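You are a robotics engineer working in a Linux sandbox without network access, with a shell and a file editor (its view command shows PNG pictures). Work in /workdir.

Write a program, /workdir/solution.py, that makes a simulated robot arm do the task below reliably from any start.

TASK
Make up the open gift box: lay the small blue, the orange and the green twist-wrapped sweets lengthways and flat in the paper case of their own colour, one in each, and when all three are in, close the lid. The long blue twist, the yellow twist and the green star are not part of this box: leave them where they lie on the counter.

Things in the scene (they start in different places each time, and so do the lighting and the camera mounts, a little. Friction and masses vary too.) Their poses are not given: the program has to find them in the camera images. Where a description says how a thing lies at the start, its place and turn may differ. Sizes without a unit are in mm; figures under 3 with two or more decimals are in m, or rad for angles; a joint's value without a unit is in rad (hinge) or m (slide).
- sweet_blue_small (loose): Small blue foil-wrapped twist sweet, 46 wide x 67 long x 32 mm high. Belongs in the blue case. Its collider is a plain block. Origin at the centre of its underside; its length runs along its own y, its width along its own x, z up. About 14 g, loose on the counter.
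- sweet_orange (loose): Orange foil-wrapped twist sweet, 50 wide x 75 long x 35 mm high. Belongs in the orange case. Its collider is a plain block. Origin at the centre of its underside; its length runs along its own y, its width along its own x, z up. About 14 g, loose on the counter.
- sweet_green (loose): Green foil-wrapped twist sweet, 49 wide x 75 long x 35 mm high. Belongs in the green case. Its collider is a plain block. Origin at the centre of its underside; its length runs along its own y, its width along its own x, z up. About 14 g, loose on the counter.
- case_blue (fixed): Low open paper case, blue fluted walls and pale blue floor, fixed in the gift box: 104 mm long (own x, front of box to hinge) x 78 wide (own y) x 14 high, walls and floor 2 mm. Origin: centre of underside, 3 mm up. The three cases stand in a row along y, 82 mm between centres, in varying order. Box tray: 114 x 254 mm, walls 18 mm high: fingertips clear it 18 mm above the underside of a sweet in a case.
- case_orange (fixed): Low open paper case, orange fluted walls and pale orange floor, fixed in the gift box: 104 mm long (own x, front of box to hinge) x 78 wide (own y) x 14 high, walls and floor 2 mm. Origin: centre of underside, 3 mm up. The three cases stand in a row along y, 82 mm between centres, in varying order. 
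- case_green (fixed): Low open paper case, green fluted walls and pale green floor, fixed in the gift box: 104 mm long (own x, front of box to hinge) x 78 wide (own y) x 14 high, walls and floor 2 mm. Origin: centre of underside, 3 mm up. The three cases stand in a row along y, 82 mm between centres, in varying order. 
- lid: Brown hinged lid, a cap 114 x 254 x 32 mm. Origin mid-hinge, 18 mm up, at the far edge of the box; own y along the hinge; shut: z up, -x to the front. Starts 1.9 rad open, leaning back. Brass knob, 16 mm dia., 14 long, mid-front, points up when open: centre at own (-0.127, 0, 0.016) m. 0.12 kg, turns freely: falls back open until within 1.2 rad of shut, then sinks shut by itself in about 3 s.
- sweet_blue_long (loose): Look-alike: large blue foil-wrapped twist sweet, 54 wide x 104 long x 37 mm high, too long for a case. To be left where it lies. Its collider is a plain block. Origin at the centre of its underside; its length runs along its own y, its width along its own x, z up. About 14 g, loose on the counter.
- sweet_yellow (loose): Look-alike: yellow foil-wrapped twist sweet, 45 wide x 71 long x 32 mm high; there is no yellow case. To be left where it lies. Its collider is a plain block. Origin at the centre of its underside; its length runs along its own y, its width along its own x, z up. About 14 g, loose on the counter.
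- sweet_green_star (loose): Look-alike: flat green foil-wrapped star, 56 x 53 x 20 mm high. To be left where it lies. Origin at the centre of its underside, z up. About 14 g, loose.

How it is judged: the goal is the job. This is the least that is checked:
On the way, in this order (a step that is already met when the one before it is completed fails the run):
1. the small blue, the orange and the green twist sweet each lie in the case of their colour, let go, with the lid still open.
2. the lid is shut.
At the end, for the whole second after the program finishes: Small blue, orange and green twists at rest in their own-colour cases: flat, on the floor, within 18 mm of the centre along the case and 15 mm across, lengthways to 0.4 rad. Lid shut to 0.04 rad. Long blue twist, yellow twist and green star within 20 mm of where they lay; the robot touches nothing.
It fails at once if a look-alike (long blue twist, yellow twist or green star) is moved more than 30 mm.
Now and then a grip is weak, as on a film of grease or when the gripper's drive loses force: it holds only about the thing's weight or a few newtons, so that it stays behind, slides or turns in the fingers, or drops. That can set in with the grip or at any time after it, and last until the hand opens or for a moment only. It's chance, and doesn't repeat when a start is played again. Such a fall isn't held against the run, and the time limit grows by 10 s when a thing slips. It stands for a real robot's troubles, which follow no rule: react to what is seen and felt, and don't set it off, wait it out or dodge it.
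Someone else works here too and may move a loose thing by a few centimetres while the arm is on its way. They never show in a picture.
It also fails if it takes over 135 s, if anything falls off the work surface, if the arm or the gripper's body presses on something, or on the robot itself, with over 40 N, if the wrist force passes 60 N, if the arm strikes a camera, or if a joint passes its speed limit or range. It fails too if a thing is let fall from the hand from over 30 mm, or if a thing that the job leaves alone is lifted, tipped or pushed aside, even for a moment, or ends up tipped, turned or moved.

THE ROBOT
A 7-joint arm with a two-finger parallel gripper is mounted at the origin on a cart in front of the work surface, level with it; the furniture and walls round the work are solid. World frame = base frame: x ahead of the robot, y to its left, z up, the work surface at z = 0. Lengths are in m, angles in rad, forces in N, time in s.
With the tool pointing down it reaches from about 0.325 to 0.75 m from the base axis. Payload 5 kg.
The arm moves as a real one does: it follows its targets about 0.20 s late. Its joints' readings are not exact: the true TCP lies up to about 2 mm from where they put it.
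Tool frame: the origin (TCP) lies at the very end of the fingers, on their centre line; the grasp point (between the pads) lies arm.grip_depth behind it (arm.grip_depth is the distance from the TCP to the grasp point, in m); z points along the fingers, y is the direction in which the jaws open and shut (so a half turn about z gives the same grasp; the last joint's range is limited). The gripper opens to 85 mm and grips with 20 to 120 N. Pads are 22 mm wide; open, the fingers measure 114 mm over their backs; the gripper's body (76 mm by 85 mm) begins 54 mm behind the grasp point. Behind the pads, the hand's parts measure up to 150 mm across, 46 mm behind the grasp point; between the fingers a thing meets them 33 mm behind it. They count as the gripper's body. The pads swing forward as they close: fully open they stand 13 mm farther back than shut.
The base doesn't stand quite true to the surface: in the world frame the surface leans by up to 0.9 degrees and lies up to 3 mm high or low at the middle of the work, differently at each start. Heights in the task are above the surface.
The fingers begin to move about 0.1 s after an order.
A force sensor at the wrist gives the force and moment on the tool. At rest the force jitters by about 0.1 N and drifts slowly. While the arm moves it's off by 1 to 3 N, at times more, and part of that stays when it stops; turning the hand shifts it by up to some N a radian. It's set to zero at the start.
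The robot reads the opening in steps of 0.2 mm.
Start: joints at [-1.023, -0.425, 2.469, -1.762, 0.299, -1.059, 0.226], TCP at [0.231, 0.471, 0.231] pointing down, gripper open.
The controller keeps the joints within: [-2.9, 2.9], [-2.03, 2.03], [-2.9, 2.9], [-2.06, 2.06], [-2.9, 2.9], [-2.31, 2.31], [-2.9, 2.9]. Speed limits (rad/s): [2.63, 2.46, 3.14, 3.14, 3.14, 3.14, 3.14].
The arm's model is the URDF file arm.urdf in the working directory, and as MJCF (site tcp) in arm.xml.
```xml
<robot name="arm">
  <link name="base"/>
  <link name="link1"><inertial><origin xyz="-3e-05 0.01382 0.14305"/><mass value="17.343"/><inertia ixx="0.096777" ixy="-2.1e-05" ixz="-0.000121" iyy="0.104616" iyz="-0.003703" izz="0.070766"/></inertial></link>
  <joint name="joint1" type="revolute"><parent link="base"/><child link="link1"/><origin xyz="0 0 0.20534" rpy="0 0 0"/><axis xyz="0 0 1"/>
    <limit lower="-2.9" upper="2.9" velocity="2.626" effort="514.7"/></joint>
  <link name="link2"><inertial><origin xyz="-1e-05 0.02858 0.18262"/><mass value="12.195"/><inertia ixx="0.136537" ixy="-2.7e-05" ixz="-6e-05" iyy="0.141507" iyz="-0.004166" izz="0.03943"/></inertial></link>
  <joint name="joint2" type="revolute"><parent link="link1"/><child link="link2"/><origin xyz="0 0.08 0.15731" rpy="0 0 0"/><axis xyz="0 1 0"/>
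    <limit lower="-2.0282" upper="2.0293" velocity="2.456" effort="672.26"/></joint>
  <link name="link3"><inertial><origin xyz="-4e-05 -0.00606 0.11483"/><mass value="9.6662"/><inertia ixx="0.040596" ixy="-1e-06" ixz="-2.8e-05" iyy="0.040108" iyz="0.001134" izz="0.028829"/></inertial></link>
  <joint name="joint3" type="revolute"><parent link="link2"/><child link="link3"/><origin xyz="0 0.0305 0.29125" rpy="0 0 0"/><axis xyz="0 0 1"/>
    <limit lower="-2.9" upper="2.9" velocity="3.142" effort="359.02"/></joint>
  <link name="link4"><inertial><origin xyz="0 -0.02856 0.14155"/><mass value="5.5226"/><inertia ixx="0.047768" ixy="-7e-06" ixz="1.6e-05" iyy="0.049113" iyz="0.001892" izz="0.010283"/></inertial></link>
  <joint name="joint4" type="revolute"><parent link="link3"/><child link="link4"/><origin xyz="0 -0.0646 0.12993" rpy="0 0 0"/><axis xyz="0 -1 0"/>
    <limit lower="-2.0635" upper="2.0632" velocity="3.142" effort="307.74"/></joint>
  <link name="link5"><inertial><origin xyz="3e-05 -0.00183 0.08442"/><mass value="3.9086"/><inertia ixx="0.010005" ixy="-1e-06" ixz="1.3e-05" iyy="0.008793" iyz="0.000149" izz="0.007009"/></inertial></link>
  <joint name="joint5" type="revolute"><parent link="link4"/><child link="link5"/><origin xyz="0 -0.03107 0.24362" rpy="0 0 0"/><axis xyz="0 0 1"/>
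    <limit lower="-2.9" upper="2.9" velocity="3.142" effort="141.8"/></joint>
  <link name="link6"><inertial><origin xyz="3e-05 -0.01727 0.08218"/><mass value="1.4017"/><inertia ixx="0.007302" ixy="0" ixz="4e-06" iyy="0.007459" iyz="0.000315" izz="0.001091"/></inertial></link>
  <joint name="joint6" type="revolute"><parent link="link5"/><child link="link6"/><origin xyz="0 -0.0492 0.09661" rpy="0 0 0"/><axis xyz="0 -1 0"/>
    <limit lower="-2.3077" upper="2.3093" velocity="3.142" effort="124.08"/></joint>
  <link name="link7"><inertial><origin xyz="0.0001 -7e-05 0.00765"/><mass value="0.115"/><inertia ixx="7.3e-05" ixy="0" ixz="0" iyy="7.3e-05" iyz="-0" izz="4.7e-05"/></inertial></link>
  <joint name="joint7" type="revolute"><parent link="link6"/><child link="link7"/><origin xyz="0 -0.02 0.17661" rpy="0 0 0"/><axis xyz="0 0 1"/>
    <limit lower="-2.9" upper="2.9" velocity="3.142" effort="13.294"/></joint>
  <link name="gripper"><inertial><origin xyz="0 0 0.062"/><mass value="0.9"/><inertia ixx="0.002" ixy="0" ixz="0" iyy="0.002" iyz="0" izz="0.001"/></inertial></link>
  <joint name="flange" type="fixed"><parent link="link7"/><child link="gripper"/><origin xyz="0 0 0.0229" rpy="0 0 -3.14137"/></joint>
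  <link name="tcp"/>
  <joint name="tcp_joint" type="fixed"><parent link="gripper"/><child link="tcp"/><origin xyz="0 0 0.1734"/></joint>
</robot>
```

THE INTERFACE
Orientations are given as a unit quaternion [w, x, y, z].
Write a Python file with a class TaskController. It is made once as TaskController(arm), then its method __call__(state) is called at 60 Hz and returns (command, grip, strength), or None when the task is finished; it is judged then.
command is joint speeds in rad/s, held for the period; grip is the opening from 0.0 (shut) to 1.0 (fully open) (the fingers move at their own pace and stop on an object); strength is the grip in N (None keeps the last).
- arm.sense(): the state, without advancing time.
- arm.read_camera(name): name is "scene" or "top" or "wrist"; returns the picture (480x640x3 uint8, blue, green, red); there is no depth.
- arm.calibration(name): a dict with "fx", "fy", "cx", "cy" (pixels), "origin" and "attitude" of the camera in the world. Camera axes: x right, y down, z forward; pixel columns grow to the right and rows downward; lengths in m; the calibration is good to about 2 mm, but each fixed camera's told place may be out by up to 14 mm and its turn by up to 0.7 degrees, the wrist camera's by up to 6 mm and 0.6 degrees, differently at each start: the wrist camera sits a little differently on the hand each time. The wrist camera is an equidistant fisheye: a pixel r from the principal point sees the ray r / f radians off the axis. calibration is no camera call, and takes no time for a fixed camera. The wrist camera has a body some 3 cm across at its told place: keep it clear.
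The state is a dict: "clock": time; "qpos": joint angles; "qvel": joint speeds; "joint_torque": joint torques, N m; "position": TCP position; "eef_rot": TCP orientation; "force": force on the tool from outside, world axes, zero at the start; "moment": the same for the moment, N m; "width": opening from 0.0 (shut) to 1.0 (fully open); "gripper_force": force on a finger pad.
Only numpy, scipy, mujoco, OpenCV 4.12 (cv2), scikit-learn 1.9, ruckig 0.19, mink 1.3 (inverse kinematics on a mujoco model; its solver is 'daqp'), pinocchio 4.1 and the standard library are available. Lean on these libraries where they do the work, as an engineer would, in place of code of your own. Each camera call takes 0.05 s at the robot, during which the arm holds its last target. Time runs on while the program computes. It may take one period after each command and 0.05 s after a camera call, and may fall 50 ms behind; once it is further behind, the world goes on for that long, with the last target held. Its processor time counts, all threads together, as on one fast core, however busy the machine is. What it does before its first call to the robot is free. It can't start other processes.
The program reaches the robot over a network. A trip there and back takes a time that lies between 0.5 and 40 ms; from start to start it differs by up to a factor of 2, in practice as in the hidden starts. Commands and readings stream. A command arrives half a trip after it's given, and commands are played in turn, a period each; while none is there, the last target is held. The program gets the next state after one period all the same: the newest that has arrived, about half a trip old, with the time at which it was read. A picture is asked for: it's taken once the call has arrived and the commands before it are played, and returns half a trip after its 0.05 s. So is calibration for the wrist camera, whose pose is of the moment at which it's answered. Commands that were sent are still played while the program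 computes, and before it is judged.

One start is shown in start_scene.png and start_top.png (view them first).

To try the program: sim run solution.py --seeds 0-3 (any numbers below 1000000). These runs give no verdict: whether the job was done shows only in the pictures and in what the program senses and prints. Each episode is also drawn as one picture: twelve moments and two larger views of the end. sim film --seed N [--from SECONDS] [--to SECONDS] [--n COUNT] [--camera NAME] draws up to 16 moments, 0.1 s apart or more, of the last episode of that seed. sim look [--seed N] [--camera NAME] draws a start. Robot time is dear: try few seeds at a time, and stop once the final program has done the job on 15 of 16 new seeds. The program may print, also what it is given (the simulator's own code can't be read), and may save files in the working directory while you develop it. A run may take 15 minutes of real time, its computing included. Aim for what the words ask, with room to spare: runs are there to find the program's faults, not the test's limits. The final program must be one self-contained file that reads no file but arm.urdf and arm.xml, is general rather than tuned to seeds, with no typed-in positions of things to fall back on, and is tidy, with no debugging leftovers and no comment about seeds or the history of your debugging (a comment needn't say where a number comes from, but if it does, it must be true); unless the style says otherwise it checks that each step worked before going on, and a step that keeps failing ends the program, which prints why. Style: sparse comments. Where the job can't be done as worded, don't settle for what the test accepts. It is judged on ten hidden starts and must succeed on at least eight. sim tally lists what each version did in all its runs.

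View /workdir/start_scene.png

View /workdir/start_top.png

```bash
cd /workdir; ls -la; cat arm.xml; sim --help; nproc
```

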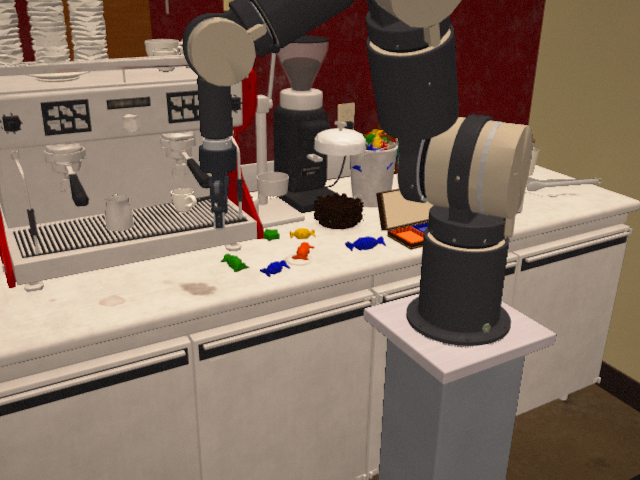

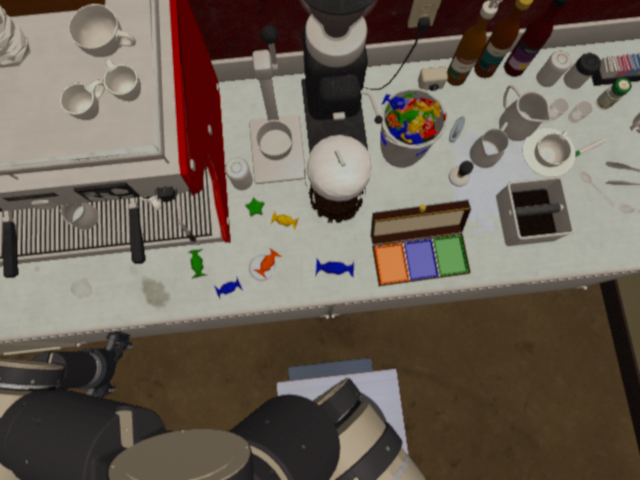

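```text
total 876
drwxr-xr-x  3 agent agent   4096 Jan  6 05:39 .
drwxr-xr-x 23 root  root    4096 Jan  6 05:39 ..
-rw-r--r--  1 agent agent   3500 Jan  1  1970 arm.urdf
-rw-r--r--  1 agent agent   2433 Jan  1  1970 arm.xml
drwxr-xr-x  2 agent agent   4096 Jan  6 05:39 pics
-rw-r--r--  1 agent agent 505337 Jan  1  1970 start_scene.png
-rw-r--r--  1 agent agent 364867 Jan  1  1970 start_top.png
<mujoco model="arm">
  <compiler angle="radian" eulerseq="XYZ"/>
  <worldbody>
    <body name="link1" pos="0 0 0.20534" euler="0 0 0">
      <joint name="joint1" axis="0 0 1" range="-2.9 2.9" armature="33.1"/>
      <inertial pos="-3e-05 0.01382 0.14305" mass="17.343" fullinertia="0.096777 0.104616 0.070766 -2.1e-05 -0.000121 -0.003703"/>
      <body name="link2" pos="0 0.08 0.15731" euler="0 0 0">
        <joint name="joint2" axis="0 1 0" range="-2.0282 2.0293" armature="62.4"/>
        <inertial pos="-1e-05 0.02858 0.18262" mass="12.195" fullinertia="0.136537 0.141507 0.03943 -2.7e-05 -6e-05 -0.004166"/>
        <body name="link3" pos="0 0.0305 0.29125" euler="0 0 0">
          <joint name="joint3" axis="0 0 1" range="-2.9 2.9" armature="11.3"/>
          <inertial pos="-4e-05 -0.00606 0.11483" mass="9.6662" fullinertia="0.040596 0.040108 0.028829 -1e-06 -2.8e-05 0.001134"/>
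          <body name="link4" pos="0 -0.0646 0.12993" euler="0 0 0">
            <joint name="joint4" axis="0 -1 0" range="-2.0635 2.0632" armature="5.47"/>
            <inertial pos="0 -0.02856 0.14155" mass="5.5226" fullinertia="0.047768 0.049113 0.010283 -7e-06 1.6e-05 0.001892"/>
            <body name="link5" pos="0 -0.03107 0.24362" euler="0 0 0">
              <joint name="joint5" axis="0 0 1" range="-2.9 2.9" armature="1.16"/>
              <inertial pos="3e-05 -0.00183 0.08442" mass="3.9086" fullinertia="0.010005 0.008793 0.007009 -1e-06 1.3e-05 0.000149"/>
              <body name="link6" pos="0 -0.0492 0.09661" euler="0 0 0">
                <joint name="joint6" axis="0 -1 0" range="-2.3077 2.3093" armature="1.11"/>
                <inertial pos="3e-05 -0.01727 0.08218" mass="1.4017" fullinertia="0.007302 0.007459 0.001091 0 4e-06 0.000315"/>
                <body name="link7" pos="0 -0.02 0.17661" euler="0 0 0">
                  <joint name="joint7" axis="0 0 1" range="-2.9 2.9" armature="0.0716"/>
                  <inertial pos="0.0001 -7e-05 0.00765" mass="0.115" fullinertia="7.3e-05 7.3e-05 4.7e-05 0 0 -0"/>
                  <body name="gripper" pos="0 0 0.0229" euler="0 0 -3.14137">
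                    <inertial pos="0 0 0.062" mass="0.9" diaginertia="0.002 0.002 0.001"/>
                    <site name="tcp" pos="0 0 0.1734"/>
                  </body>
                </body>
              </body>
            </body>
          </body>
        </body>
      </body>
    </body>
  </worldbody>
</mujoco>usage: sim [-h] {run,look,film,tally} ...

positional arguments:
  {run,look,film,tally}

options:
  -h, --help            show this help message and exit
4
```

```bash
cd /workdir; sim run --help; sim look --help; sim film --help; for s in 0 1 2 3 4 5; do sim look --seed $s --camera top; done; sim look --seed 0 --camera wrist; ls pics
```

```text
usage: sim run [-h] [--seeds SEEDS] [--film] program

positional arguments:
  program

options:
  -h, --help     show this help message and exit
  --seeds SEEDS
  --film
usage: sim look [-h] [--seed SEED] [--camera CAMERA]

options:
  -h, --help       show this help message and exit
  --seed SEED
  --camera CAMERA
usage: sim film [-h] [--seed SEED] [--from START] [--to STOP] [--n N]
                [--camera CAMERA]

options:
  -h, --help       show this help message and exit
  --seed SEED
  --from START
  --to STOP
  --n N
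  --camera CAMERA
picture: /workdir/pics/look_1.png
picture: /workdir/pics/look_2.png
picture: /workdir/pics/look_3.png
picture: /workdir/pics/look_4.png
picture: /workdir/pics/look_5.png
picture: /workdir/pics/look_6.png
picture: /workdir/pics/look_7.png
look_1.png
look_2.png
look_3.png
look_4.png
look_5.png
look_6.png
look_7.png
```

```bash
cd /workdir; python -c "
import cv2,numpy as np
im=[cv2.imread(f'pics/look_{i}.png') for i in range(1,8)]
print([i.shape for i in im])
cv2.imwrite('m.png',np.vstack([np.hstack(im[0:2]),np.hstack(im[2:4]),np.hstack(im[4:6])]))"
```

View /workdir/m.png

View /workdir/pics/look_7.png

```text
[(480, 640, 3), (480, 640, 3), (480, 640, 3), (480, 640, 3), (480, 640, 3), (480, 640, 3), (480, 640, 3)]
```

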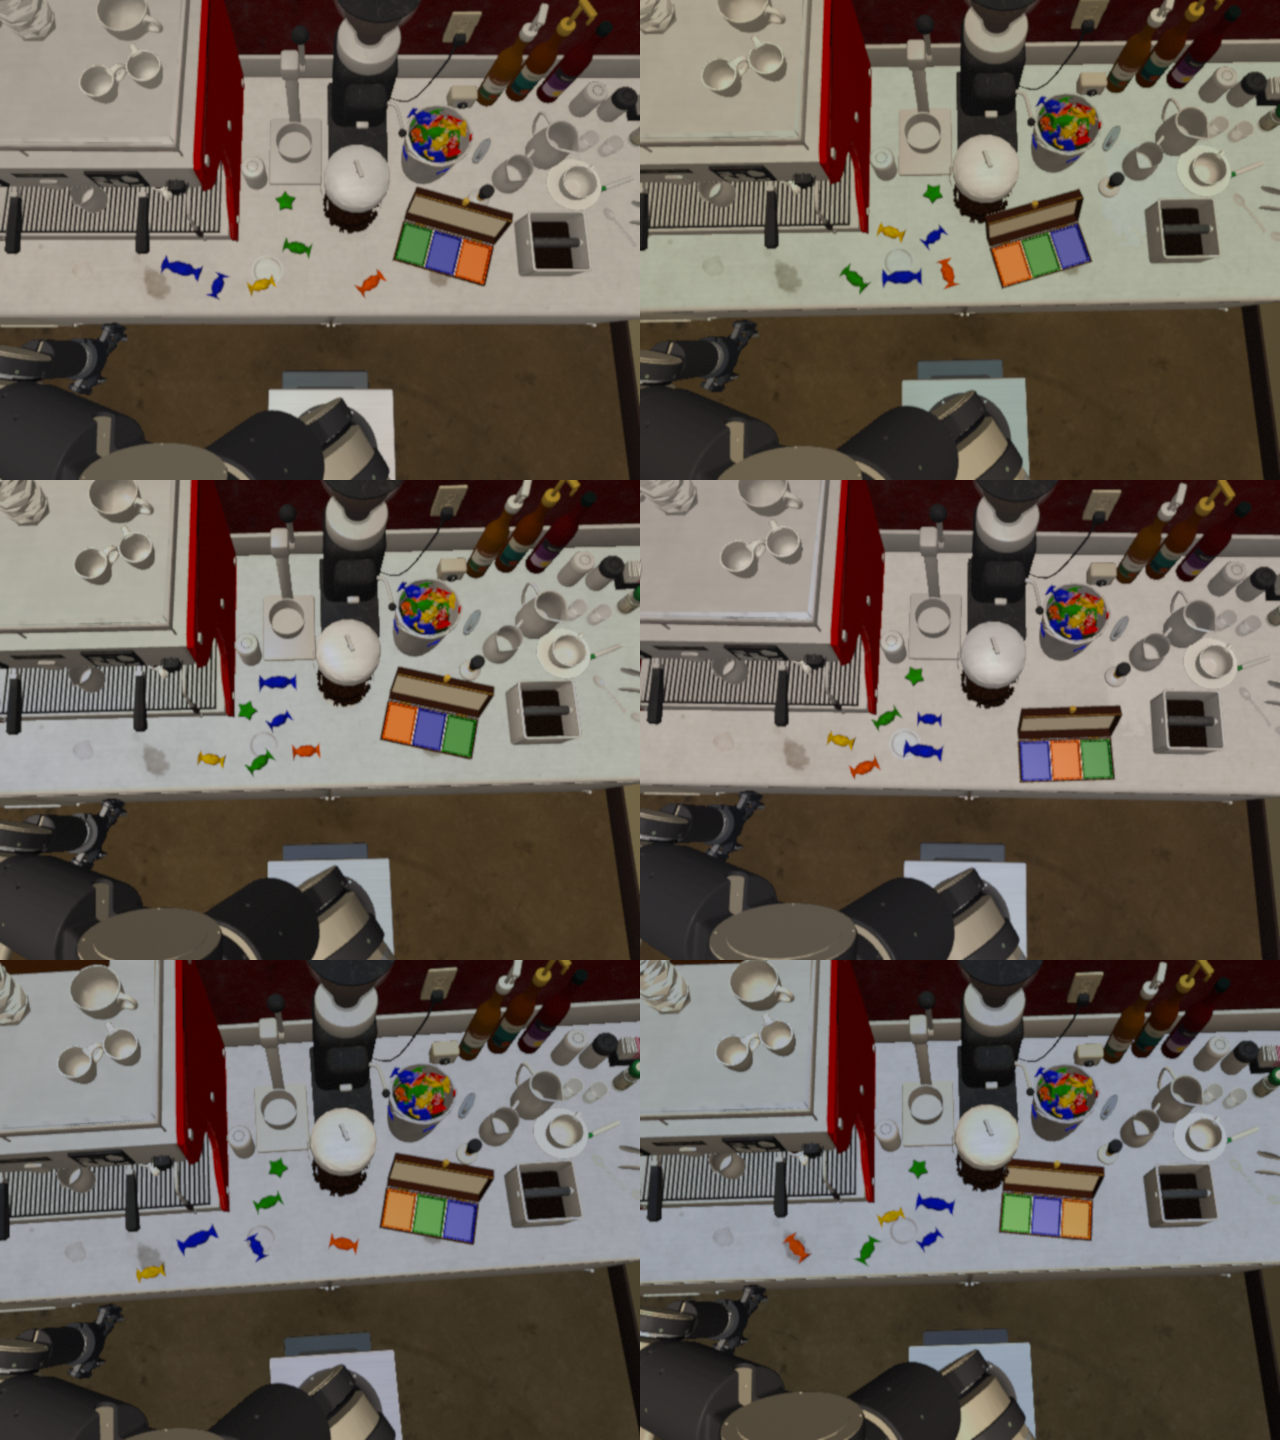

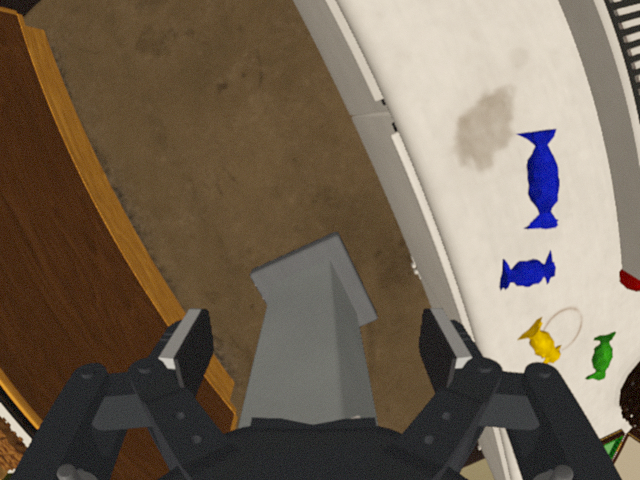

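```bash
cd /workdir; mkdir -p d; cat > probe0.py <<'E'
import numpy as np, cv2, pickle, os, glob
class TaskController:
    def __init__(s, arm):
        s.arm=arm
        print(arm.grip_depth, [a for a in dir(arm) if not a.startswith('_')])
    def __call__(s, st):
        print(st)
        o={}
        for n in ('scene','top','wrist'):
            c=s.arm.calibration(n); print(n,c); o[n]=(s.arm.read_camera(n),c)
        o['st']=st
        pickle.dump(o,open(f'd/p0_{len(glob.glob("d/p0_*"))}.pkl','wb'))
        return None
E
sim run probe0.py --seeds 0-1; ls d
```

```text
seed 0: ran (1.51 s)
  peaks (forces smoothed over 0.04 s; joint_speed as a share of its limit): {'wrist_N': 0.02, 'joint_speed': 0.0}
  printed:
    0.0187 ['PlanningError', 'calibration', 'grip_depth', 'read_camera', 'sense']
    {'clock': 0.0, 'qpos': array([-1.02339252, -0.42533265,  2.46955261, -1.76270137,  0.29894816,
           -1.0586965 ,  0.22580247]), 'qvel': array([-0.00214143, -0.0008818 , -0.00168353, -0.00047042,  0.00094721,
            0.00358494,  0.00044364]), 'joint_torque': array([-3.84528073e-01,  5.57322100e+01, -1.14687110e+01,  2.31969095e+01,
           -1.47165959e+00, -4.80556809e-02,  5.60848869e-02]), 'position': array([0.23105917, 0.47111239, 0.23103685]), 'eef_rot': array([ 3.85008959e-04,  8.48588688e-01,  5.29052982e-01, -1.82802468e-04]), 'force': array([0., 0., 0.]), 'moment': array([-0.00221986, -0.00143589, -0.00333903]), 'gripper_force': 0.0, 'width': 1.0003278688524588}
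    scene {'fx': 655.2974896540533, 'fy': 655.2974896540533, 'cx': 329.26982216628954, 'cy': 229.78227806529125, 'origin': array([-0.99303043,  0.91196031,  0.73625699]), 'attitude': array([ 0.28175394, -0.38947505,  0.73161512, -0.48338723])}
    top {'fx': 495.42603707528707, 'fy': 495.42603707528707, 'cx': 316.5495233938132, 'cy': 242.82421475461584, 'origin': array([0.2514128 , 0.02664726, 1.33464588]), 'attitude': array([ 0.07857951, -0.69923076,  0.70671962, -0.07381721])}
    wrist {'fx': 373.2186395140497, 'fy': 373.2186395140497, 'cx': 322.6157356005238, 'cy': 234.82074626810072, 'origin': array([0.2688667 , 0.53740726, 0.3719671 ]), 'attitude': array([ 0.14742967,  0.96309525, -0.222648  , -0.03376246])}
seed 1: ran (1.5 s)
  peaks (forces smoothed over 0.04 s; joint_speed as a share of its limit): {'wrist_N': 0.03, 'joint_speed': 0.0}
  printed:
    0.0187 ['PlanningError', 'calibration', 'grip_depth', 'read_camera', 'sense']
    {'clock': 0.0, 'qpos': array([-1.02338483, -0.42533032,  2.4695526 , -1.76234557,  0.29894994,
           -1.05869294,  0.22579938]), 'qvel': array([-0.00193276, -0.00017747,  0.00240783,  0.0018883 ,  0.00119052,
            0.00203792,  0.00086139]), 'joint_torque': array([-1.11232247e+00,  5.56690287e+01, -1.16280333e+01,  2.70388134e+01,
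           -1.45748545e+00,  1.97642769e-02,  5.51370381e-02]), 'position': array([0.23104497, 0.47131315, 0.23113456]), 'eef_rot': array([ 2.43857843e-04,  8.48561945e-01,  5.29095984e-01, -7.97669095e-05]), 'force': array([0., 0., 0.]), 'moment': array([ 0.00329498, -0.00753877,  0.00223042]), 'gripper_force': 0.0, 'width': 1.0003278688524588}
    scene {'fx': 655.2974896540533, 'fy': 655.2974896540533, 'cx': 329.26982216628954, 'cy': 229.78227806529125, 'origin': array([-0.96453053,  0.93939347,  0.73831432]), 'attitude': array([ 0.27669215, -0.40850709,  0.72101275, -0.48652238])}
    top {'fx': 495.42603707528707, 'fy': 495.42603707528707, 'cx': 316.5495233938132, 'cy': 242.82421475461584, 'origin': array([0.25737268, 0.03120472, 1.3241776 ]), 'attitude': array([ 0.06336488, -0.69759272,  0.71082863, -0.06381188])}
    wrist {'fx': 373.2186395140497, 'fy': 373.2186395140497, 'cx': 322.6157356005238, 'cy': 234.82074626810072, 'origin': array([0.26883261, 0.53757686, 0.37209736]), 'attitude': array([ 0.14725266,  0.96313429, -0.22259319, -0.03378248])}
2 run
p0_0.pkl
p0_1.pkl
```

```bash
cd /workdir; cat > an0.py <<'E'
import numpy as np, cv2, pickle
from scipy.spatial.transform import Rotation as Ro
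def q2R(q): return Ro.from_quat(q,scalar_first=True).as_matrix()
np.set_printoptions(precision=4,suppress=True)
o=pickle.load(open('d/p0_0.pkl','rb'))
st=o['st'];R=q2R(st['eef_rot']);c=o['wrist'][1]
print(R);print(R.T@(c['origin']-st['position']));print(R.T@q2R(c['attitude']))
im,c=o['top']
xs=np.arange(1.0,0.2,-0.001);ys=np.arange(0.7,-0.7,-0.001)
X,Y=np.meshgrid(xs,ys,indexing='ij')
P=(np.stack([X,Y,0*X],-1)-c['origin'])@q2R(c['attitude'])
u=P[...,0]/P[...,2]*c['fx']+c['cx'];v=P[...,1]/P[...,2]*c['fy']+c['cy']
w=cv2.remap(im,u.astype('f4'),v.astype('f4'),cv2.INTER_CUBIC)
for i in range(0,800,100): cv2.line(w,(0,i),(1400,i),(0,255,255));cv2.putText(w,f'{xs[i]:.1f}',(0,i+12),0,.5,(0,255,255))
for i in range(0,1400,100): cv2.line(w,(i,0),(i,800),(0,255,255));cv2.putText(w,f'{ys[i]:.1f}',(i,790),0,.5,(0,255,255))
cv2.imwrite('m.png',w)
cv2.imwrite('m2.png',cv2.resize(o['scene'][0][:330,:520],None,fx=3,fy=3,interpolation=cv2.INTER_CUBIC))
E
python an0.py
```

View /workdir/m.png

View /workdir/m2.png

```text
[[ 0.4401  0.8979  0.0001]
 [ 0.8979 -0.4401 -0.0005]
 [-0.0004  0.0003 -1.    ]]
[ 0.0761  0.0048 -0.141 ]
[[ 0.0015 -0.9545 -0.2983]
 [ 1.      0.0014  0.0006]
 [-0.0002 -0.2983  0.9545]]
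```

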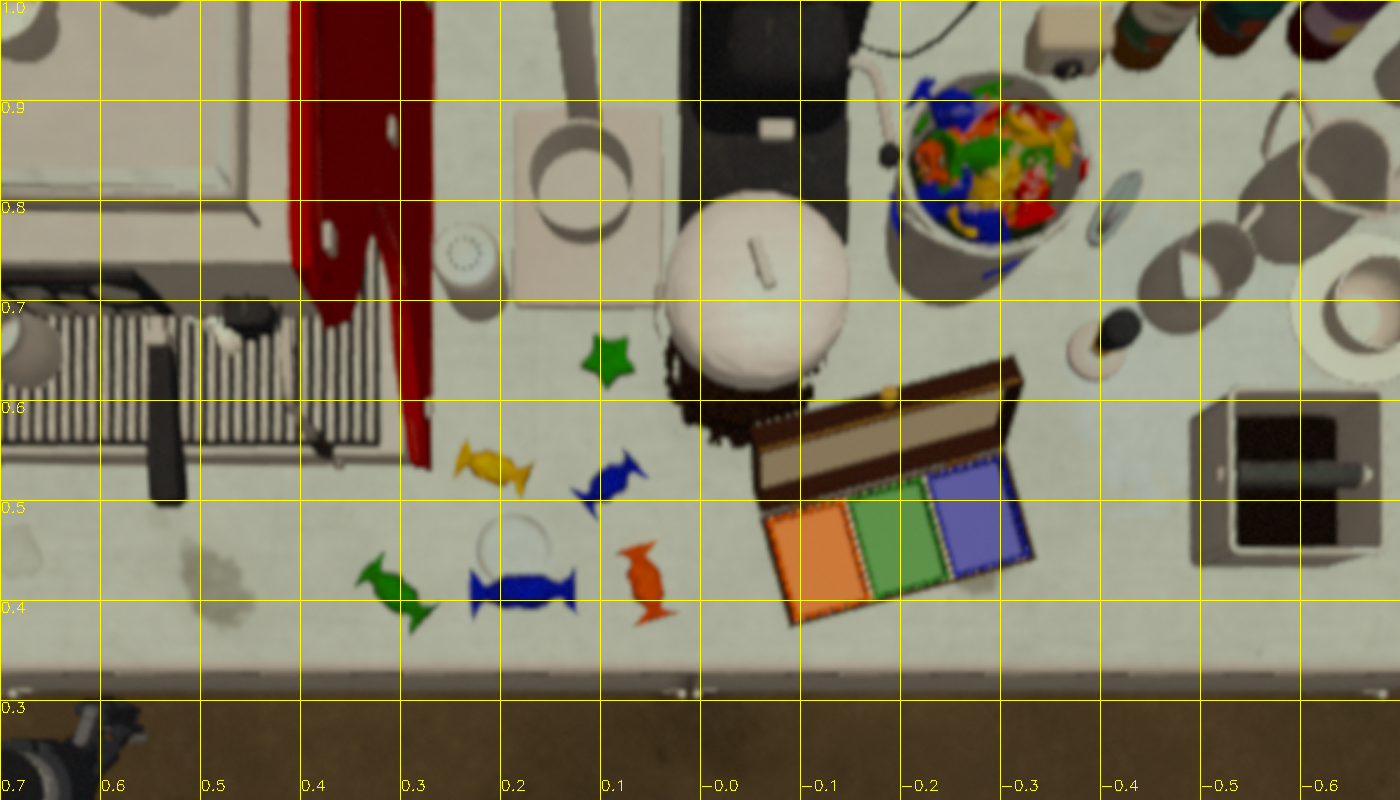

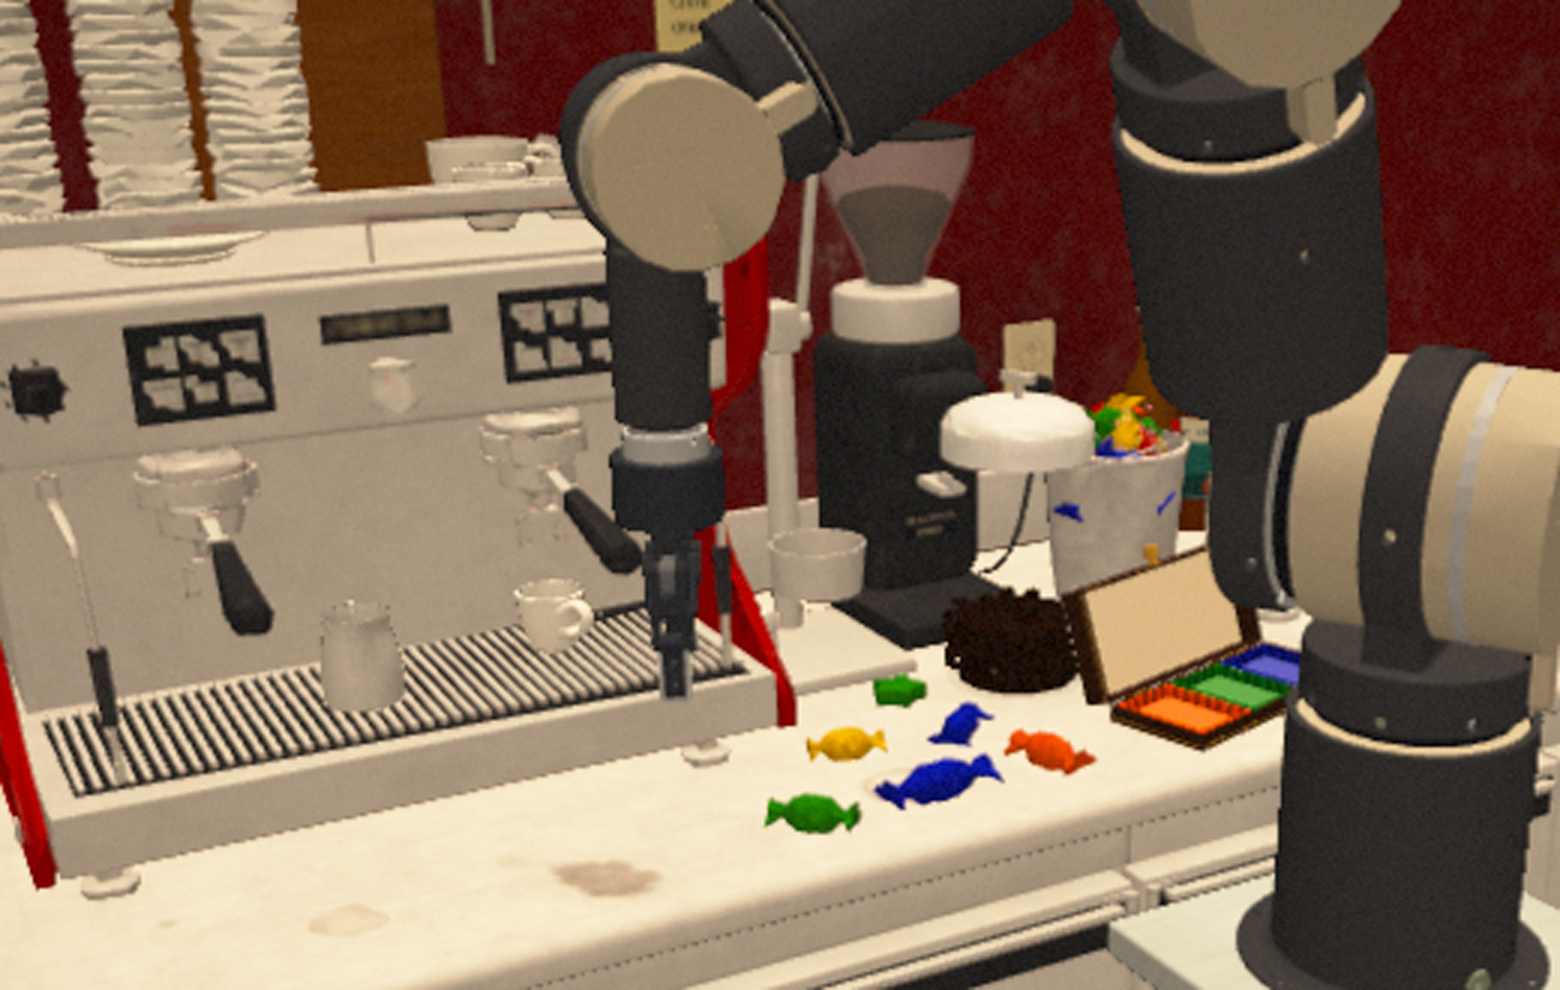

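```bash
cd /workdir; mkdir -p L; time for s in $(seq 100 139); do f=$(sim look --seed $s --camera top | awk '{print $2}'); mv $f L/top_$s.png; done; python -c "
import cv2,numpy as np
im=[cv2.imread(f'L/top_{i}.png')[140:330,110:530] for i in range(100,140)]
cv2.imwrite('m.png',np.vstack([np.hstack(im[i:i+4]) for i in range(0,20,4)]))
cv2.imwrite('m2.png',np.vstack([np.hstack(im[i:i+4]) for i in range(20,40,4)]))"
```

View /workdir/m.png

View /workdir/m2.png

```text

real	1m38.521s
user	0m1.020s
sys	0m0.245s
```

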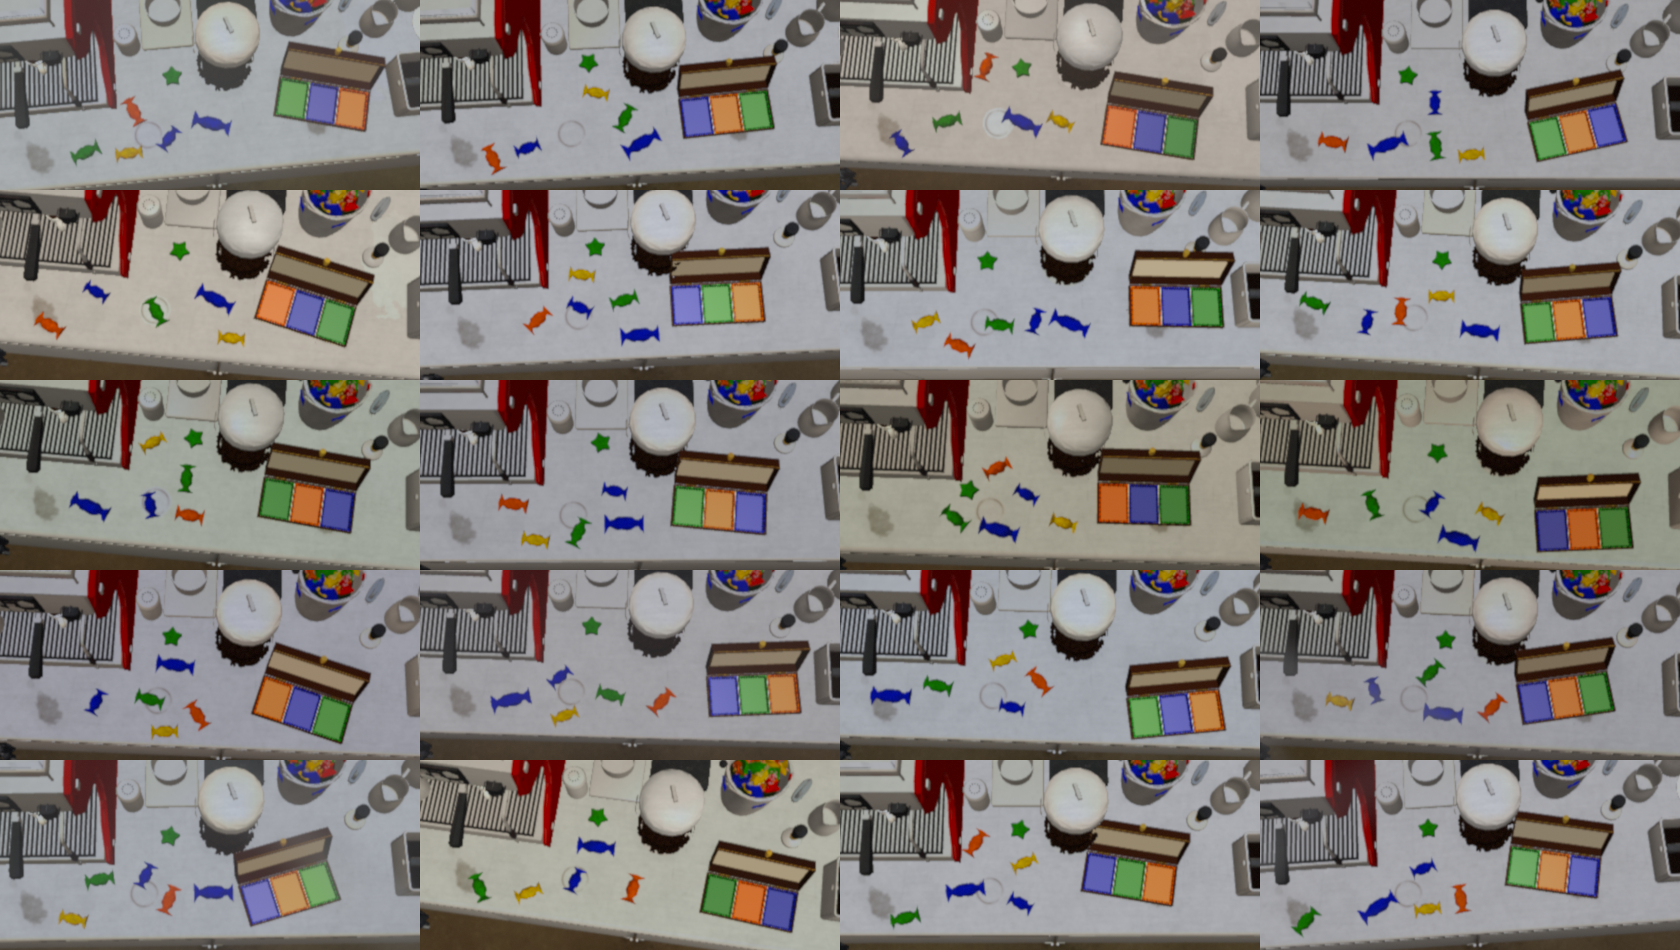

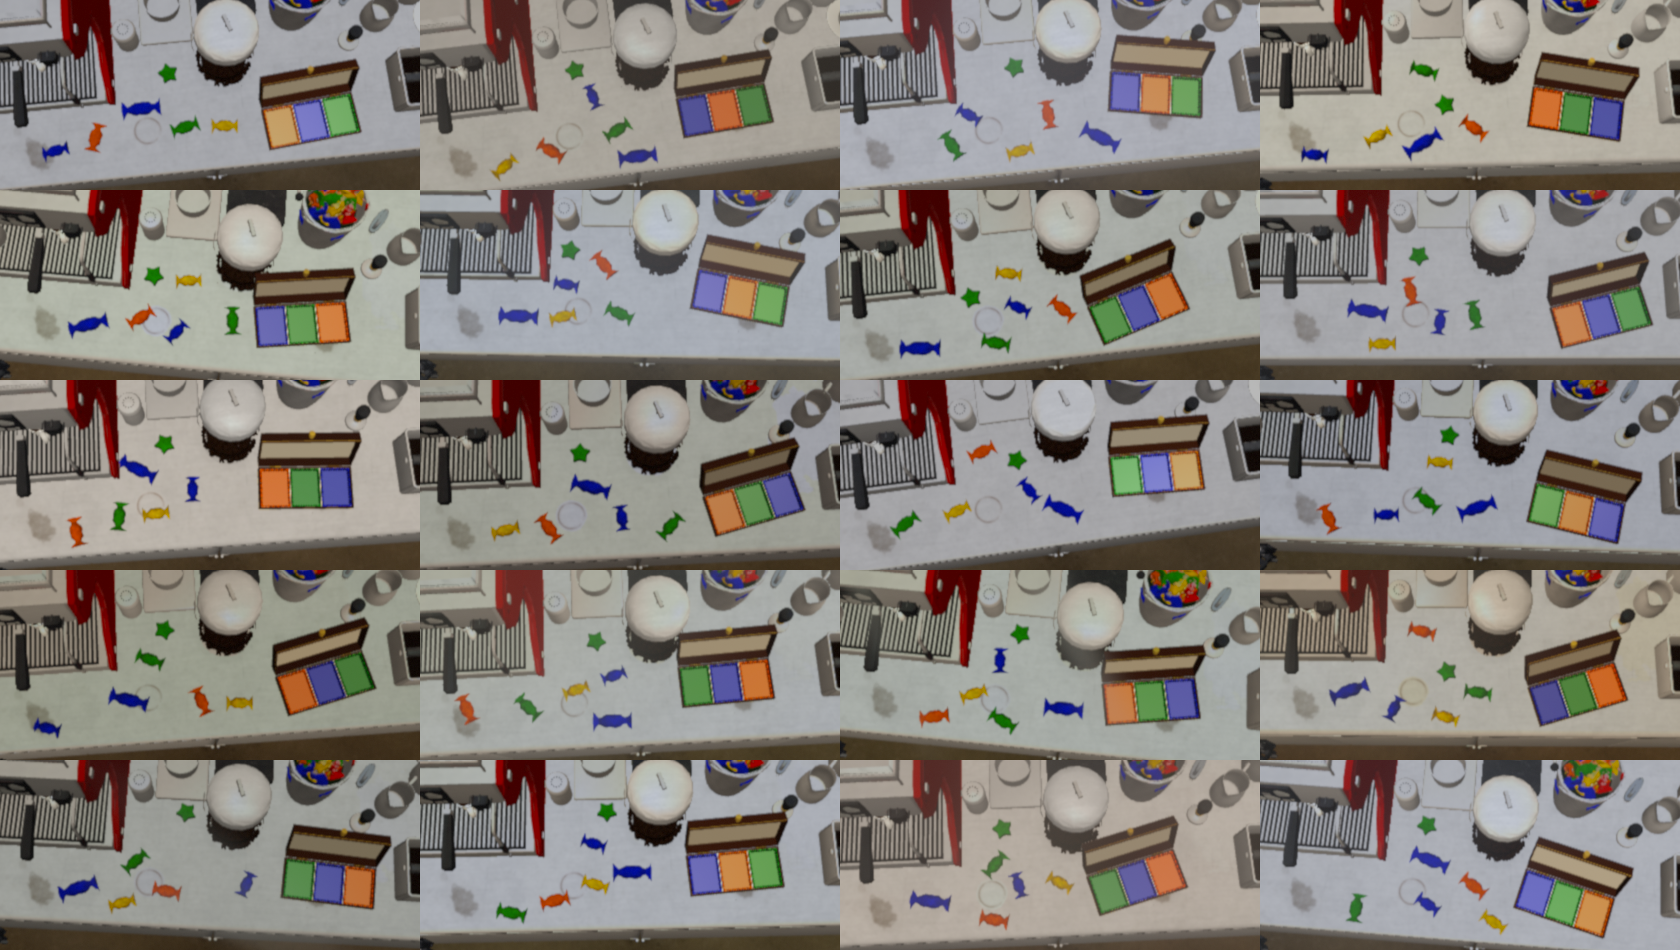

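```bash
cd /workdir; cat > kin.py <<'E'
import numpy as np, mujoco
from scipy.spatial.transform import Rotation as Ro
np.set_printoptions(precision=2,suppress=True,linewidth=160)
m=mujoco.MjModel.from_xml_path('arm.xml');d=mujoco.MjData(m)
def fk(q):
    d.qpos[:]=q;mujoco.mj_kinematics(m,d);mujoco.mj_comPos(m,d)
    return d.site_xpos[0].copy(),d.site_xmat[0].reshape(3,3).copy()
def down(y): c,s=np.cos(y),np.sin(y);return np.array([[c,s,0],[s,-c,0],[0,0,-1]])
def ik(q,p,R,q3):
    q=q.copy();q[2]=q3;idx=[0,1,3,4,5,6]
    for i in range(100):
        pp,RR=fk(q);e=np.r_[p-pp,Ro.from_matrix(R@RR.T).as_rotvec()]
        if np.abs(e).max()<1e-5: return q
        J=np.zeros((6,7));mujoco.mj_jacSite(m,d,J[:3],J[3:],0);J=J[:,idx]
        s=np.linalg.solve(J.T@J+1e-4*np.eye(6),J.T@e);q[idx]+=s*min(1,.3/np.abs(s).max())
    return q*np.nan
q0=np.array([-1.023, -0.425, 2.469, -1.762, 0.299, -1.059, 0.226])
if __name__=='__main__':
  for r in (.36,.42,.5,.6,.7):
   for z in (.015,.2):
    print('r',r,'z',z)
    for q3 in (1.6,1.9,2.2,2.5,2.8):
        q=q0.copy();q[0]-=1.115
        q=ik(q,np.array([r,0,z]),down(0),q3);fk(q);print('  ',q,'elbow',d.xpos[4],'wrist',d.xpos[6])
E
python kin.py
```

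```text
r 0.36 z 0.015
   [-1.04  0.71  1.6  -2.71 -1.1  -0.82  1.5 ] elbow [ 0.26 -0.22  0.64] wrist [0.34 0.   0.39]
   [-1.97 -1.49  1.9  -2.31  1.73 -1.27 -1.15] elbow [0.28 0.33 0.46] wrist [0.38 0.01 0.39]
   [-1.98 -1.09  2.2  -2.32  1.6  -0.8  -1.01] elbow [0.28 0.26 0.6 ] wrist [0.38 0.01 0.39]
   [-2.05 -0.82  2.5  -2.33  1.36 -0.46 -0.71] elbow [0.27 0.17 0.68] wrist [0.37 0.02 0.39]
   [-2.14 -0.65  2.8  -2.37  0.96 -0.25 -0.21] elbow [0.27 0.11 0.71] wrist [0.36 0.02 0.39]
r 0.36 z 0.2
   [-1.31 -0.31  1.6  -2.31  0.42 -0.87  0.01] elbow [0.09 0.09 0.78] wrist [0.36 0.02 0.57]
   [nan nan nan nan nan nan nan] elbow [nan nan nan] wrist [nan nan nan]
   [nan nan nan nan nan nan nan] elbow [nan nan nan] wrist [nan nan nan]
   [nan nan nan nan nan nan nan] elbow [nan nan nan] wrist [nan nan nan]
   [-1.88  0.28  2.8  -2.42 -0.11 -0.99  0.99] elbow [ 0.12 -0.18  0.76] wrist [0.34 0.01 0.57]
r 0.42 z 0.015
   [-1.03  0.86  1.6  -2.52 -1.09 -1.03  1.36] elbow [ 0.28 -0.25  0.59] wrist [0.4  0.   0.39]
   [-2.02 -1.45  1.9  -2.13  1.65 -1.23 -1.  ] elbow [0.3  0.31 0.47] wrist [0.44 0.01 0.39]
   [-2.04 -1.11  2.2  -2.14  1.44 -0.82 -0.83] elbow [0.29 0.25 0.6 ] wrist [0.43 0.01 0.39]
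   [-2.11 -0.85  2.5  -2.16  1.13 -0.52 -0.5 ] elbow [0.29 0.17 0.67] wrist [0.43 0.02 0.39]
   [-2.22 -0.69  2.8  -2.22  0.69 -0.34 -0.01] elbow [0.29 0.09 0.7 ] wrist [0.42 0.02 0.39]
r 0.42 z 0.2
   [-1.17  0.04  1.6  -2.23 -0.04 -0.92  0.46] elbow [ 0.13 -0.03  0.78] wrist [0.41 0.02 0.57]
   [-1.42 -0.03  1.9  -2.24  0.03 -0.89  0.46] elbow [ 0.14 -0.03  0.79] wrist [0.41 0.02 0.57]
   [nan nan nan nan nan nan nan] elbow [nan nan nan] wrist [nan nan nan]
   [-1.86 -0.01  2.5  -2.23  0.01 -0.9   0.64] elbow [ 0.15 -0.08  0.78] wrist [0.41 0.02 0.57]
   [-2.12 -0.06  2.8  -2.19  0.03 -0.9   0.67] elbow [ 0.15 -0.09  0.78] wrist [0.41 0.02 0.57]
r 0.5 z 0.015
   [-2.14 -1.75  1.6  -1.85  1.75 -1.59 -0.85] elbow [0.32 0.3  0.35] wrist [0.52 0.01 0.39]
   [-2.1  -1.45  1.9  -1.87  1.54 -1.22 -0.81] elbow [0.32 0.29 0.48] wrist [0.51 0.01 0.39]
   [-2.13 -1.15  2.2  -1.88  1.28 -0.88 -0.63] elbow [0.32 0.23 0.58] wrist [0.51 0.02 0.39]
   [-2.21 -0.93  2.5  -1.91  0.94 -0.64 -0.32] elbow [0.32 0.15 0.65] wrist [0.51 0.02 0.39]
   [-2.34 -0.77  2.8  -1.96  0.51 -0.5   0.09] elbow [0.32 0.08 0.68] wrist [0.5  0.02 0.39]
r 0.5 z 0.2
   [-1.04  0.41  1.6  -2.04 -0.45 -1.15  0.75] elbow [ 0.21 -0.14  0.72] wrist [0.49 0.01 0.57]
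   [-1.99 -0.86  1.9  -1.8   0.9  -1.17 -0.38] elbow [0.23 0.2  0.68] wrist [0.51 0.02 0.57]
   [-1.99 -0.57  2.2  -1.87  0.55 -0.99 -0.03] elbow [0.21 0.1  0.75] wrist [0.5  0.02 0.57]
   [-2.11 -0.39  2.5  -1.9   0.29 -0.94  0.25] elbow [0.2  0.03 0.77] wrist [0.49 0.02 0.57]
   [-2.3  -0.33  2.8  -1.89  0.13 -0.95  0.44] elbow [ 0.21 -0.03  0.77] wrist [0.49 0.02 0.57]
r 0.6 z 0.015
   [-2.27 -1.7   1.6  -1.49  1.7  -1.53 -0.62] elbow [0.36 0.25 0.37] wrist [0.61 0.02 0.39]
   [-2.24 -1.47  1.9  -1.51  1.44 -1.25 -0.57] elbow [0.36 0.24 0.47] wrist [0.61 0.02 0.39]
   [-2.27 -1.24  2.2  -1.53  1.14 -1.   -0.42] elbow [0.36 0.2  0.55] wrist [0.61 0.02 0.39]
   [-2.34 -1.05  2.5  -1.56  0.8  -0.81 -0.17] elbow [0.36 0.13 0.61] wrist [0.6  0.02 0.39]
   [-2.47 -0.91  2.8  -1.59  0.42 -0.71  0.13] elbow [0.36 0.07 0.64] wrist [0.6  0.02 0.39]
r 0.6 z 0.2
   [-2.27 -1.31  1.6  -1.36  1.31 -1.6  -0.49] elbow [0.34 0.23 0.53] wrist [0.61 0.02 0.57]
   [-2.21 -1.07  1.9  -1.41  1.02 -1.36 -0.34] elbow [0.31 0.19 0.62] wrist [0.61 0.02 0.57]
   [-2.23 -0.85  2.2  -1.46  0.71 -1.2  -0.13] elbow [0.29 0.13 0.68] wrist [0.6  0.02 0.57]
   [-2.31 -0.69  2.5  -1.49  0.44 -1.11  0.1 ] elbow [0.28 0.07 0.71] wrist [0.6  0.02 0.57]
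   [-2.46 -0.6   2.8  -1.48  0.21 -1.1   0.3 ] elbow [0.28 0.01 0.72] wrist [0.59 0.02 0.57]
r 0.7 z 0.015
   [-2.46 -1.67  1.6  -1.02  1.64 -1.49 -0.35] elbow [0.4  0.18 0.38] wrist [0.71 0.02 0.39]
   [-2.43 -1.52  1.9  -1.06  1.36 -1.31 -0.31] elbow [0.4  0.17 0.45] wrist [0.71 0.02 0.39]
   [-2.44 -1.36  2.2  -1.09  1.05 -1.15 -0.2 ] elbow [0.4  0.15 0.5 ] wrist [0.7  0.02 0.39]
   [-2.49 -1.21  2.5  -1.11  0.71 -1.03 -0.03] elbow [0.4  0.1  0.55] wrist [0.7  0.02 0.39]
   [-2.59 -1.1   2.8  -1.13  0.37 -0.96  0.18] elbow [0.4  0.05 0.57] wrist [0.7  0.02 0.39]
r 0.7 z 0.2
   [-2.51 -1.38  1.6  -0.85  1.41 -1.68 -0.22] elbow [0.39 0.15 0.51] wrist [0.7  0.02 0.57]
   [-2.46 -1.24  1.9  -0.91  1.11 -1.53 -0.16] elbow [0.38 0.14 0.56] wrist [0.7  0.02 0.57]
   [-2.46 -1.09  2.2  -0.95  0.81 -1.41 -0.04] elbow [0.36 0.11 0.6 ] wrist [0.7  0.02 0.57]
   [-2.51 -0.96  2.5  -0.98  0.53 -1.34  0.1 ] elbow [0.36 0.06 0.63] wrist [0.7  0.02 0.57]
   [-2.6  -0.88  2.8  -0.98  0.27 -1.32  0.25] elbow [0.35 0.01 0.65] wrist [0.7  0.02 0.57]
```

```bash
cd /workdir; cat > kin2.py <<'E'
from kin import *
rng=np.random.default_rng(0)
lo,hi=m.jnt_range.T
for r,z in ((.38,.015),(.38,.15)):
    print('r',r,z)
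    for q3 in np.arange(-2.8,2.81,.4):
        sol=[]
        for k in range(40):
            q=ik(rng.uniform(lo,hi),np.array([r,0,z]),down(0),q3)
            if np.isnan(q[0]):continue
            q=(q+np.pi)%(2*np.pi)-np.pi
            if abs(q[3])<2.1 and abs(q[1])<2.03 and abs(q[5])<2.31 and not any(np.abs(q-s).max()<.01 for s in sol): sol.append(q)
        for q in sorted(sol,key=lambda q:(np.sign(q[3]),np.sign(q[1]),np.sign(q[5]))):
            fk(q)
            if d.xpos[4][2]>.3: print('  ',q,'elbow',d.xpos[4])
E
python kin2.py
```

```text
r 0.38 0.015
   [-3.03 -0.64 -2.8  -2.03  2.74  0.54 -2.4 ] elbow [ 0.29 -0.14  0.69]
   [ 2.96 -0.75 -2.4  -1.89  2.44  0.79 -2.19] elbow [ 0.29 -0.21  0.64]
   [ 2.71 -0.94 -2.   -1.78  2.18  1.1  -2.08] elbow [ 0.28 -0.28  0.56]
   [ 2.55 -1.23 -1.6  -1.72  1.91  1.49 -2.03] elbow [ 0.28 -0.33  0.44]
   [ 0.59  1.78 -1.6  -1.72  1.78 -1.63 -1.12] elbow [0.29 0.33 0.34]
   [ 0.65  1.41 -1.2  -1.72  1.46 -1.18 -1.02] elbow [0.27 0.32 0.49]
   [ 0.58  1.07 -0.8  -1.78  1.07 -0.8  -0.79] elbow [0.25 0.25 0.61]
   [ 0.41  0.81 -0.4  -1.92  0.59 -0.53 -0.4 ] elbow [0.24 0.16 0.67]
   [ 2.73 -0.81  0.4   1.92 -0.59  0.53 -2.75] elbow [ 0.24 -0.16  0.67]
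   [ 2.56 -1.07  0.8   1.78 -1.07  0.8  -2.36] elbow [ 0.25 -0.25  0.61]
   [ 2.49 -1.41  1.2   1.72 -1.46  1.18 -2.12] elbow [ 0.27 -0.32  0.49]
   [ 2.55 -1.78  1.6   1.72 -1.78  1.63 -2.02] elbow [ 0.29 -0.33  0.34]
   [ 0.6   1.23  1.6   1.72 -1.91 -1.49 -1.11] elbow [0.28 0.33 0.44]
   [ 0.43  0.94  2.    1.78 -2.18 -1.1  -1.06] elbow [0.28 0.28 0.56]
   [ 0.18  0.75  2.4   1.89 -2.44 -0.79 -0.95] elbow [0.29 0.21 0.64]
   [-0.11  0.64  2.8   2.03 -2.74 -0.54 -0.74] elbow [0.29 0.14 0.69]
r 0.38 0.15
   [-3.06 -0.35 -2.8  -1.97  2.99  0.85 -2.63] elbow [ 0.18 -0.16  0.75]
   [ 2.92 -0.47 -2.4  -1.83  2.77  0.99 -2.47] elbow [ 0.19 -0.2   0.72]
   [ 2.85 -0.39 -2.   -2.06 -0.44 -0.96  1.08] elbow [ 0.17 -0.19  0.73]
   [ 2.67 -0.65 -2.   -1.72  2.51  1.2  -2.31] elbow [ 0.2  -0.26  0.66]
   [ 0.42  1.74 -2.   -1.68  1.71 -2.01 -1.2 ] elbow [0.33 0.3  0.35]
   [ 0.41  1.75 -2.   -2.09 -1.62  2.03  1.49] elbow [0.34 0.3  0.34]
   [ 2.55 -0.64 -1.6  -2.01 -0.69 -1.21  1.23] elbow [ 0.19 -0.26  0.66]
   [ 2.51 -0.91 -1.6  -1.65  2.23  1.5  -2.16] elbow [ 0.24 -0.31  0.57]
   [ 0.62  1.43 -1.6  -1.64  1.43 -1.59 -1.03] elbow [0.27 0.33 0.49]
   [ 0.63  1.36 -1.6  -2.02 -1.78  1.5   1.75] elbow [0.26 0.32 0.52]
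   [ 2.43 -1.04 -1.2  -2.   -0.94 -1.64  1.42] elbow [ 0.24 -0.32  0.52]
   [ 2.5  -1.25 -1.2  -1.62  1.93  1.9  -2.04] elbow [ 0.28 -0.32  0.44]
   [ 0.71  1.06 -1.2  -1.66  1.06 -1.2  -0.76] elbow [0.2  0.29 0.62]
   [ 0.63  0.9  -1.2  -1.98 -2.14  1.04  2.08] elbow [0.18 0.24 0.67]
   [ 2.54 -1.5  -0.8  -2.04 -1.09 -2.2   1.62] elbow [ 0.31 -0.29  0.34]
   [ 0.65  0.73 -0.8  -1.75  0.63 -0.94 -0.41] elbow [0.16 0.2  0.71]
   [ 0.41  0.58 -0.8  -1.96 -2.58  0.83  2.44] elbow [0.15 0.14 0.74]
   [ 0.44  0.48 -0.4  -1.88  0.25 -0.83 -0.08] elbow [0.13 0.12 0.75]
   [ 0.1   0.41 -0.4  -1.98 -2.92  0.79  2.72] elbow [0.14 0.07 0.76]
   [ 0.14  0.32 -0.   -2.03  0.   -0.79  0.14] elbow [0.13 0.06 0.76]
   [-0.22  0.31 -0.   -2.04 -3.14  0.79  2.92] elbow [0.14 0.02 0.76]
   [-0.22  0.31 -0.   -2.04  3.14  0.79  2.92] elbow [0.14 0.02 0.76]
   [-2.92 -0.31 -0.    2.04 -3.14 -0.79  0.22] elbow [ 0.14 -0.02  0.76]
   [-2.92 -0.31 -0.    2.04  3.14 -0.79  0.22] elbow [ 0.14 -0.02  0.76]
   [ 3.   -0.32 -0.    2.03 -0.    0.79  3.  ] elbow [ 0.13 -0.06  0.76]
   [ 3.04 -0.41  0.4   1.98  2.92 -0.79  0.42] elbow [ 0.14 -0.07  0.76]
   [ 2.7  -0.48  0.4   1.88 -0.25  0.83 -3.06] elbow [ 0.13 -0.12  0.75]
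   [ 2.73 -0.58  0.8   1.96  2.58 -0.83  0.7 ] elbow [ 0.15 -0.14  0.74]
   [ 2.49 -0.73  0.8   1.75 -0.63  0.94 -2.73] elbow [ 0.16 -0.2   0.71]
   [0.6  1.5  0.8  2.04 1.09 2.2  1.52] elbow [0.31 0.29 0.34]
   [ 2.51 -0.9   1.2   1.98  2.14 -1.04  1.06] elbow [ 0.18 -0.24  0.67]
   [ 2.43 -1.06  1.2   1.66 -1.06  1.2  -2.38] elbow [ 0.2  -0.29  0.62]
   [ 0.65  1.25  1.2   1.62 -1.93 -1.9  -1.1 ] elbow [0.28 0.32 0.44]
   [0.71 1.04 1.2  2.   0.94 1.64 1.73] elbow [0.24 0.32 0.52]
   [ 2.51 -1.36  1.6   2.02  1.78 -1.5   1.39] elbow [ 0.26 -0.32  0.52]
   [ 2.52 -1.43  1.6   1.64 -1.43  1.59 -2.12] elbow [ 0.27 -0.33  0.49]
   [ 0.63  0.91  1.6   1.65 -2.23 -1.5  -0.99] elbow [0.24 0.31 0.57]
   [0.59 0.64 1.6  2.01 0.69 1.21 1.91] elbow [0.19 0.26 0.66]
   [ 2.73 -1.75  2.    2.09  1.62 -2.03  1.65] elbow [ 0.34 -0.3   0.34]
   [ 2.72 -1.74  2.    1.68 -1.71  2.01 -1.95] elbow [ 0.33 -0.3   0.35]
   [ 0.47  0.65  2.    1.72 -2.51 -1.2  -0.83] elbow [0.2  0.26 0.66]
   [0.29 0.39 2.   2.06 0.44 0.96 2.06] elbow [0.17 0.19 0.73]
   [ 0.22  0.47  2.4   1.83 -2.77 -0.99 -0.67] elbow [0.19 0.2  0.72]
   [-0.09  0.35  2.8   1.97 -2.99 -0.85 -0.51] elbow [0.18 0.16 0.75]
```

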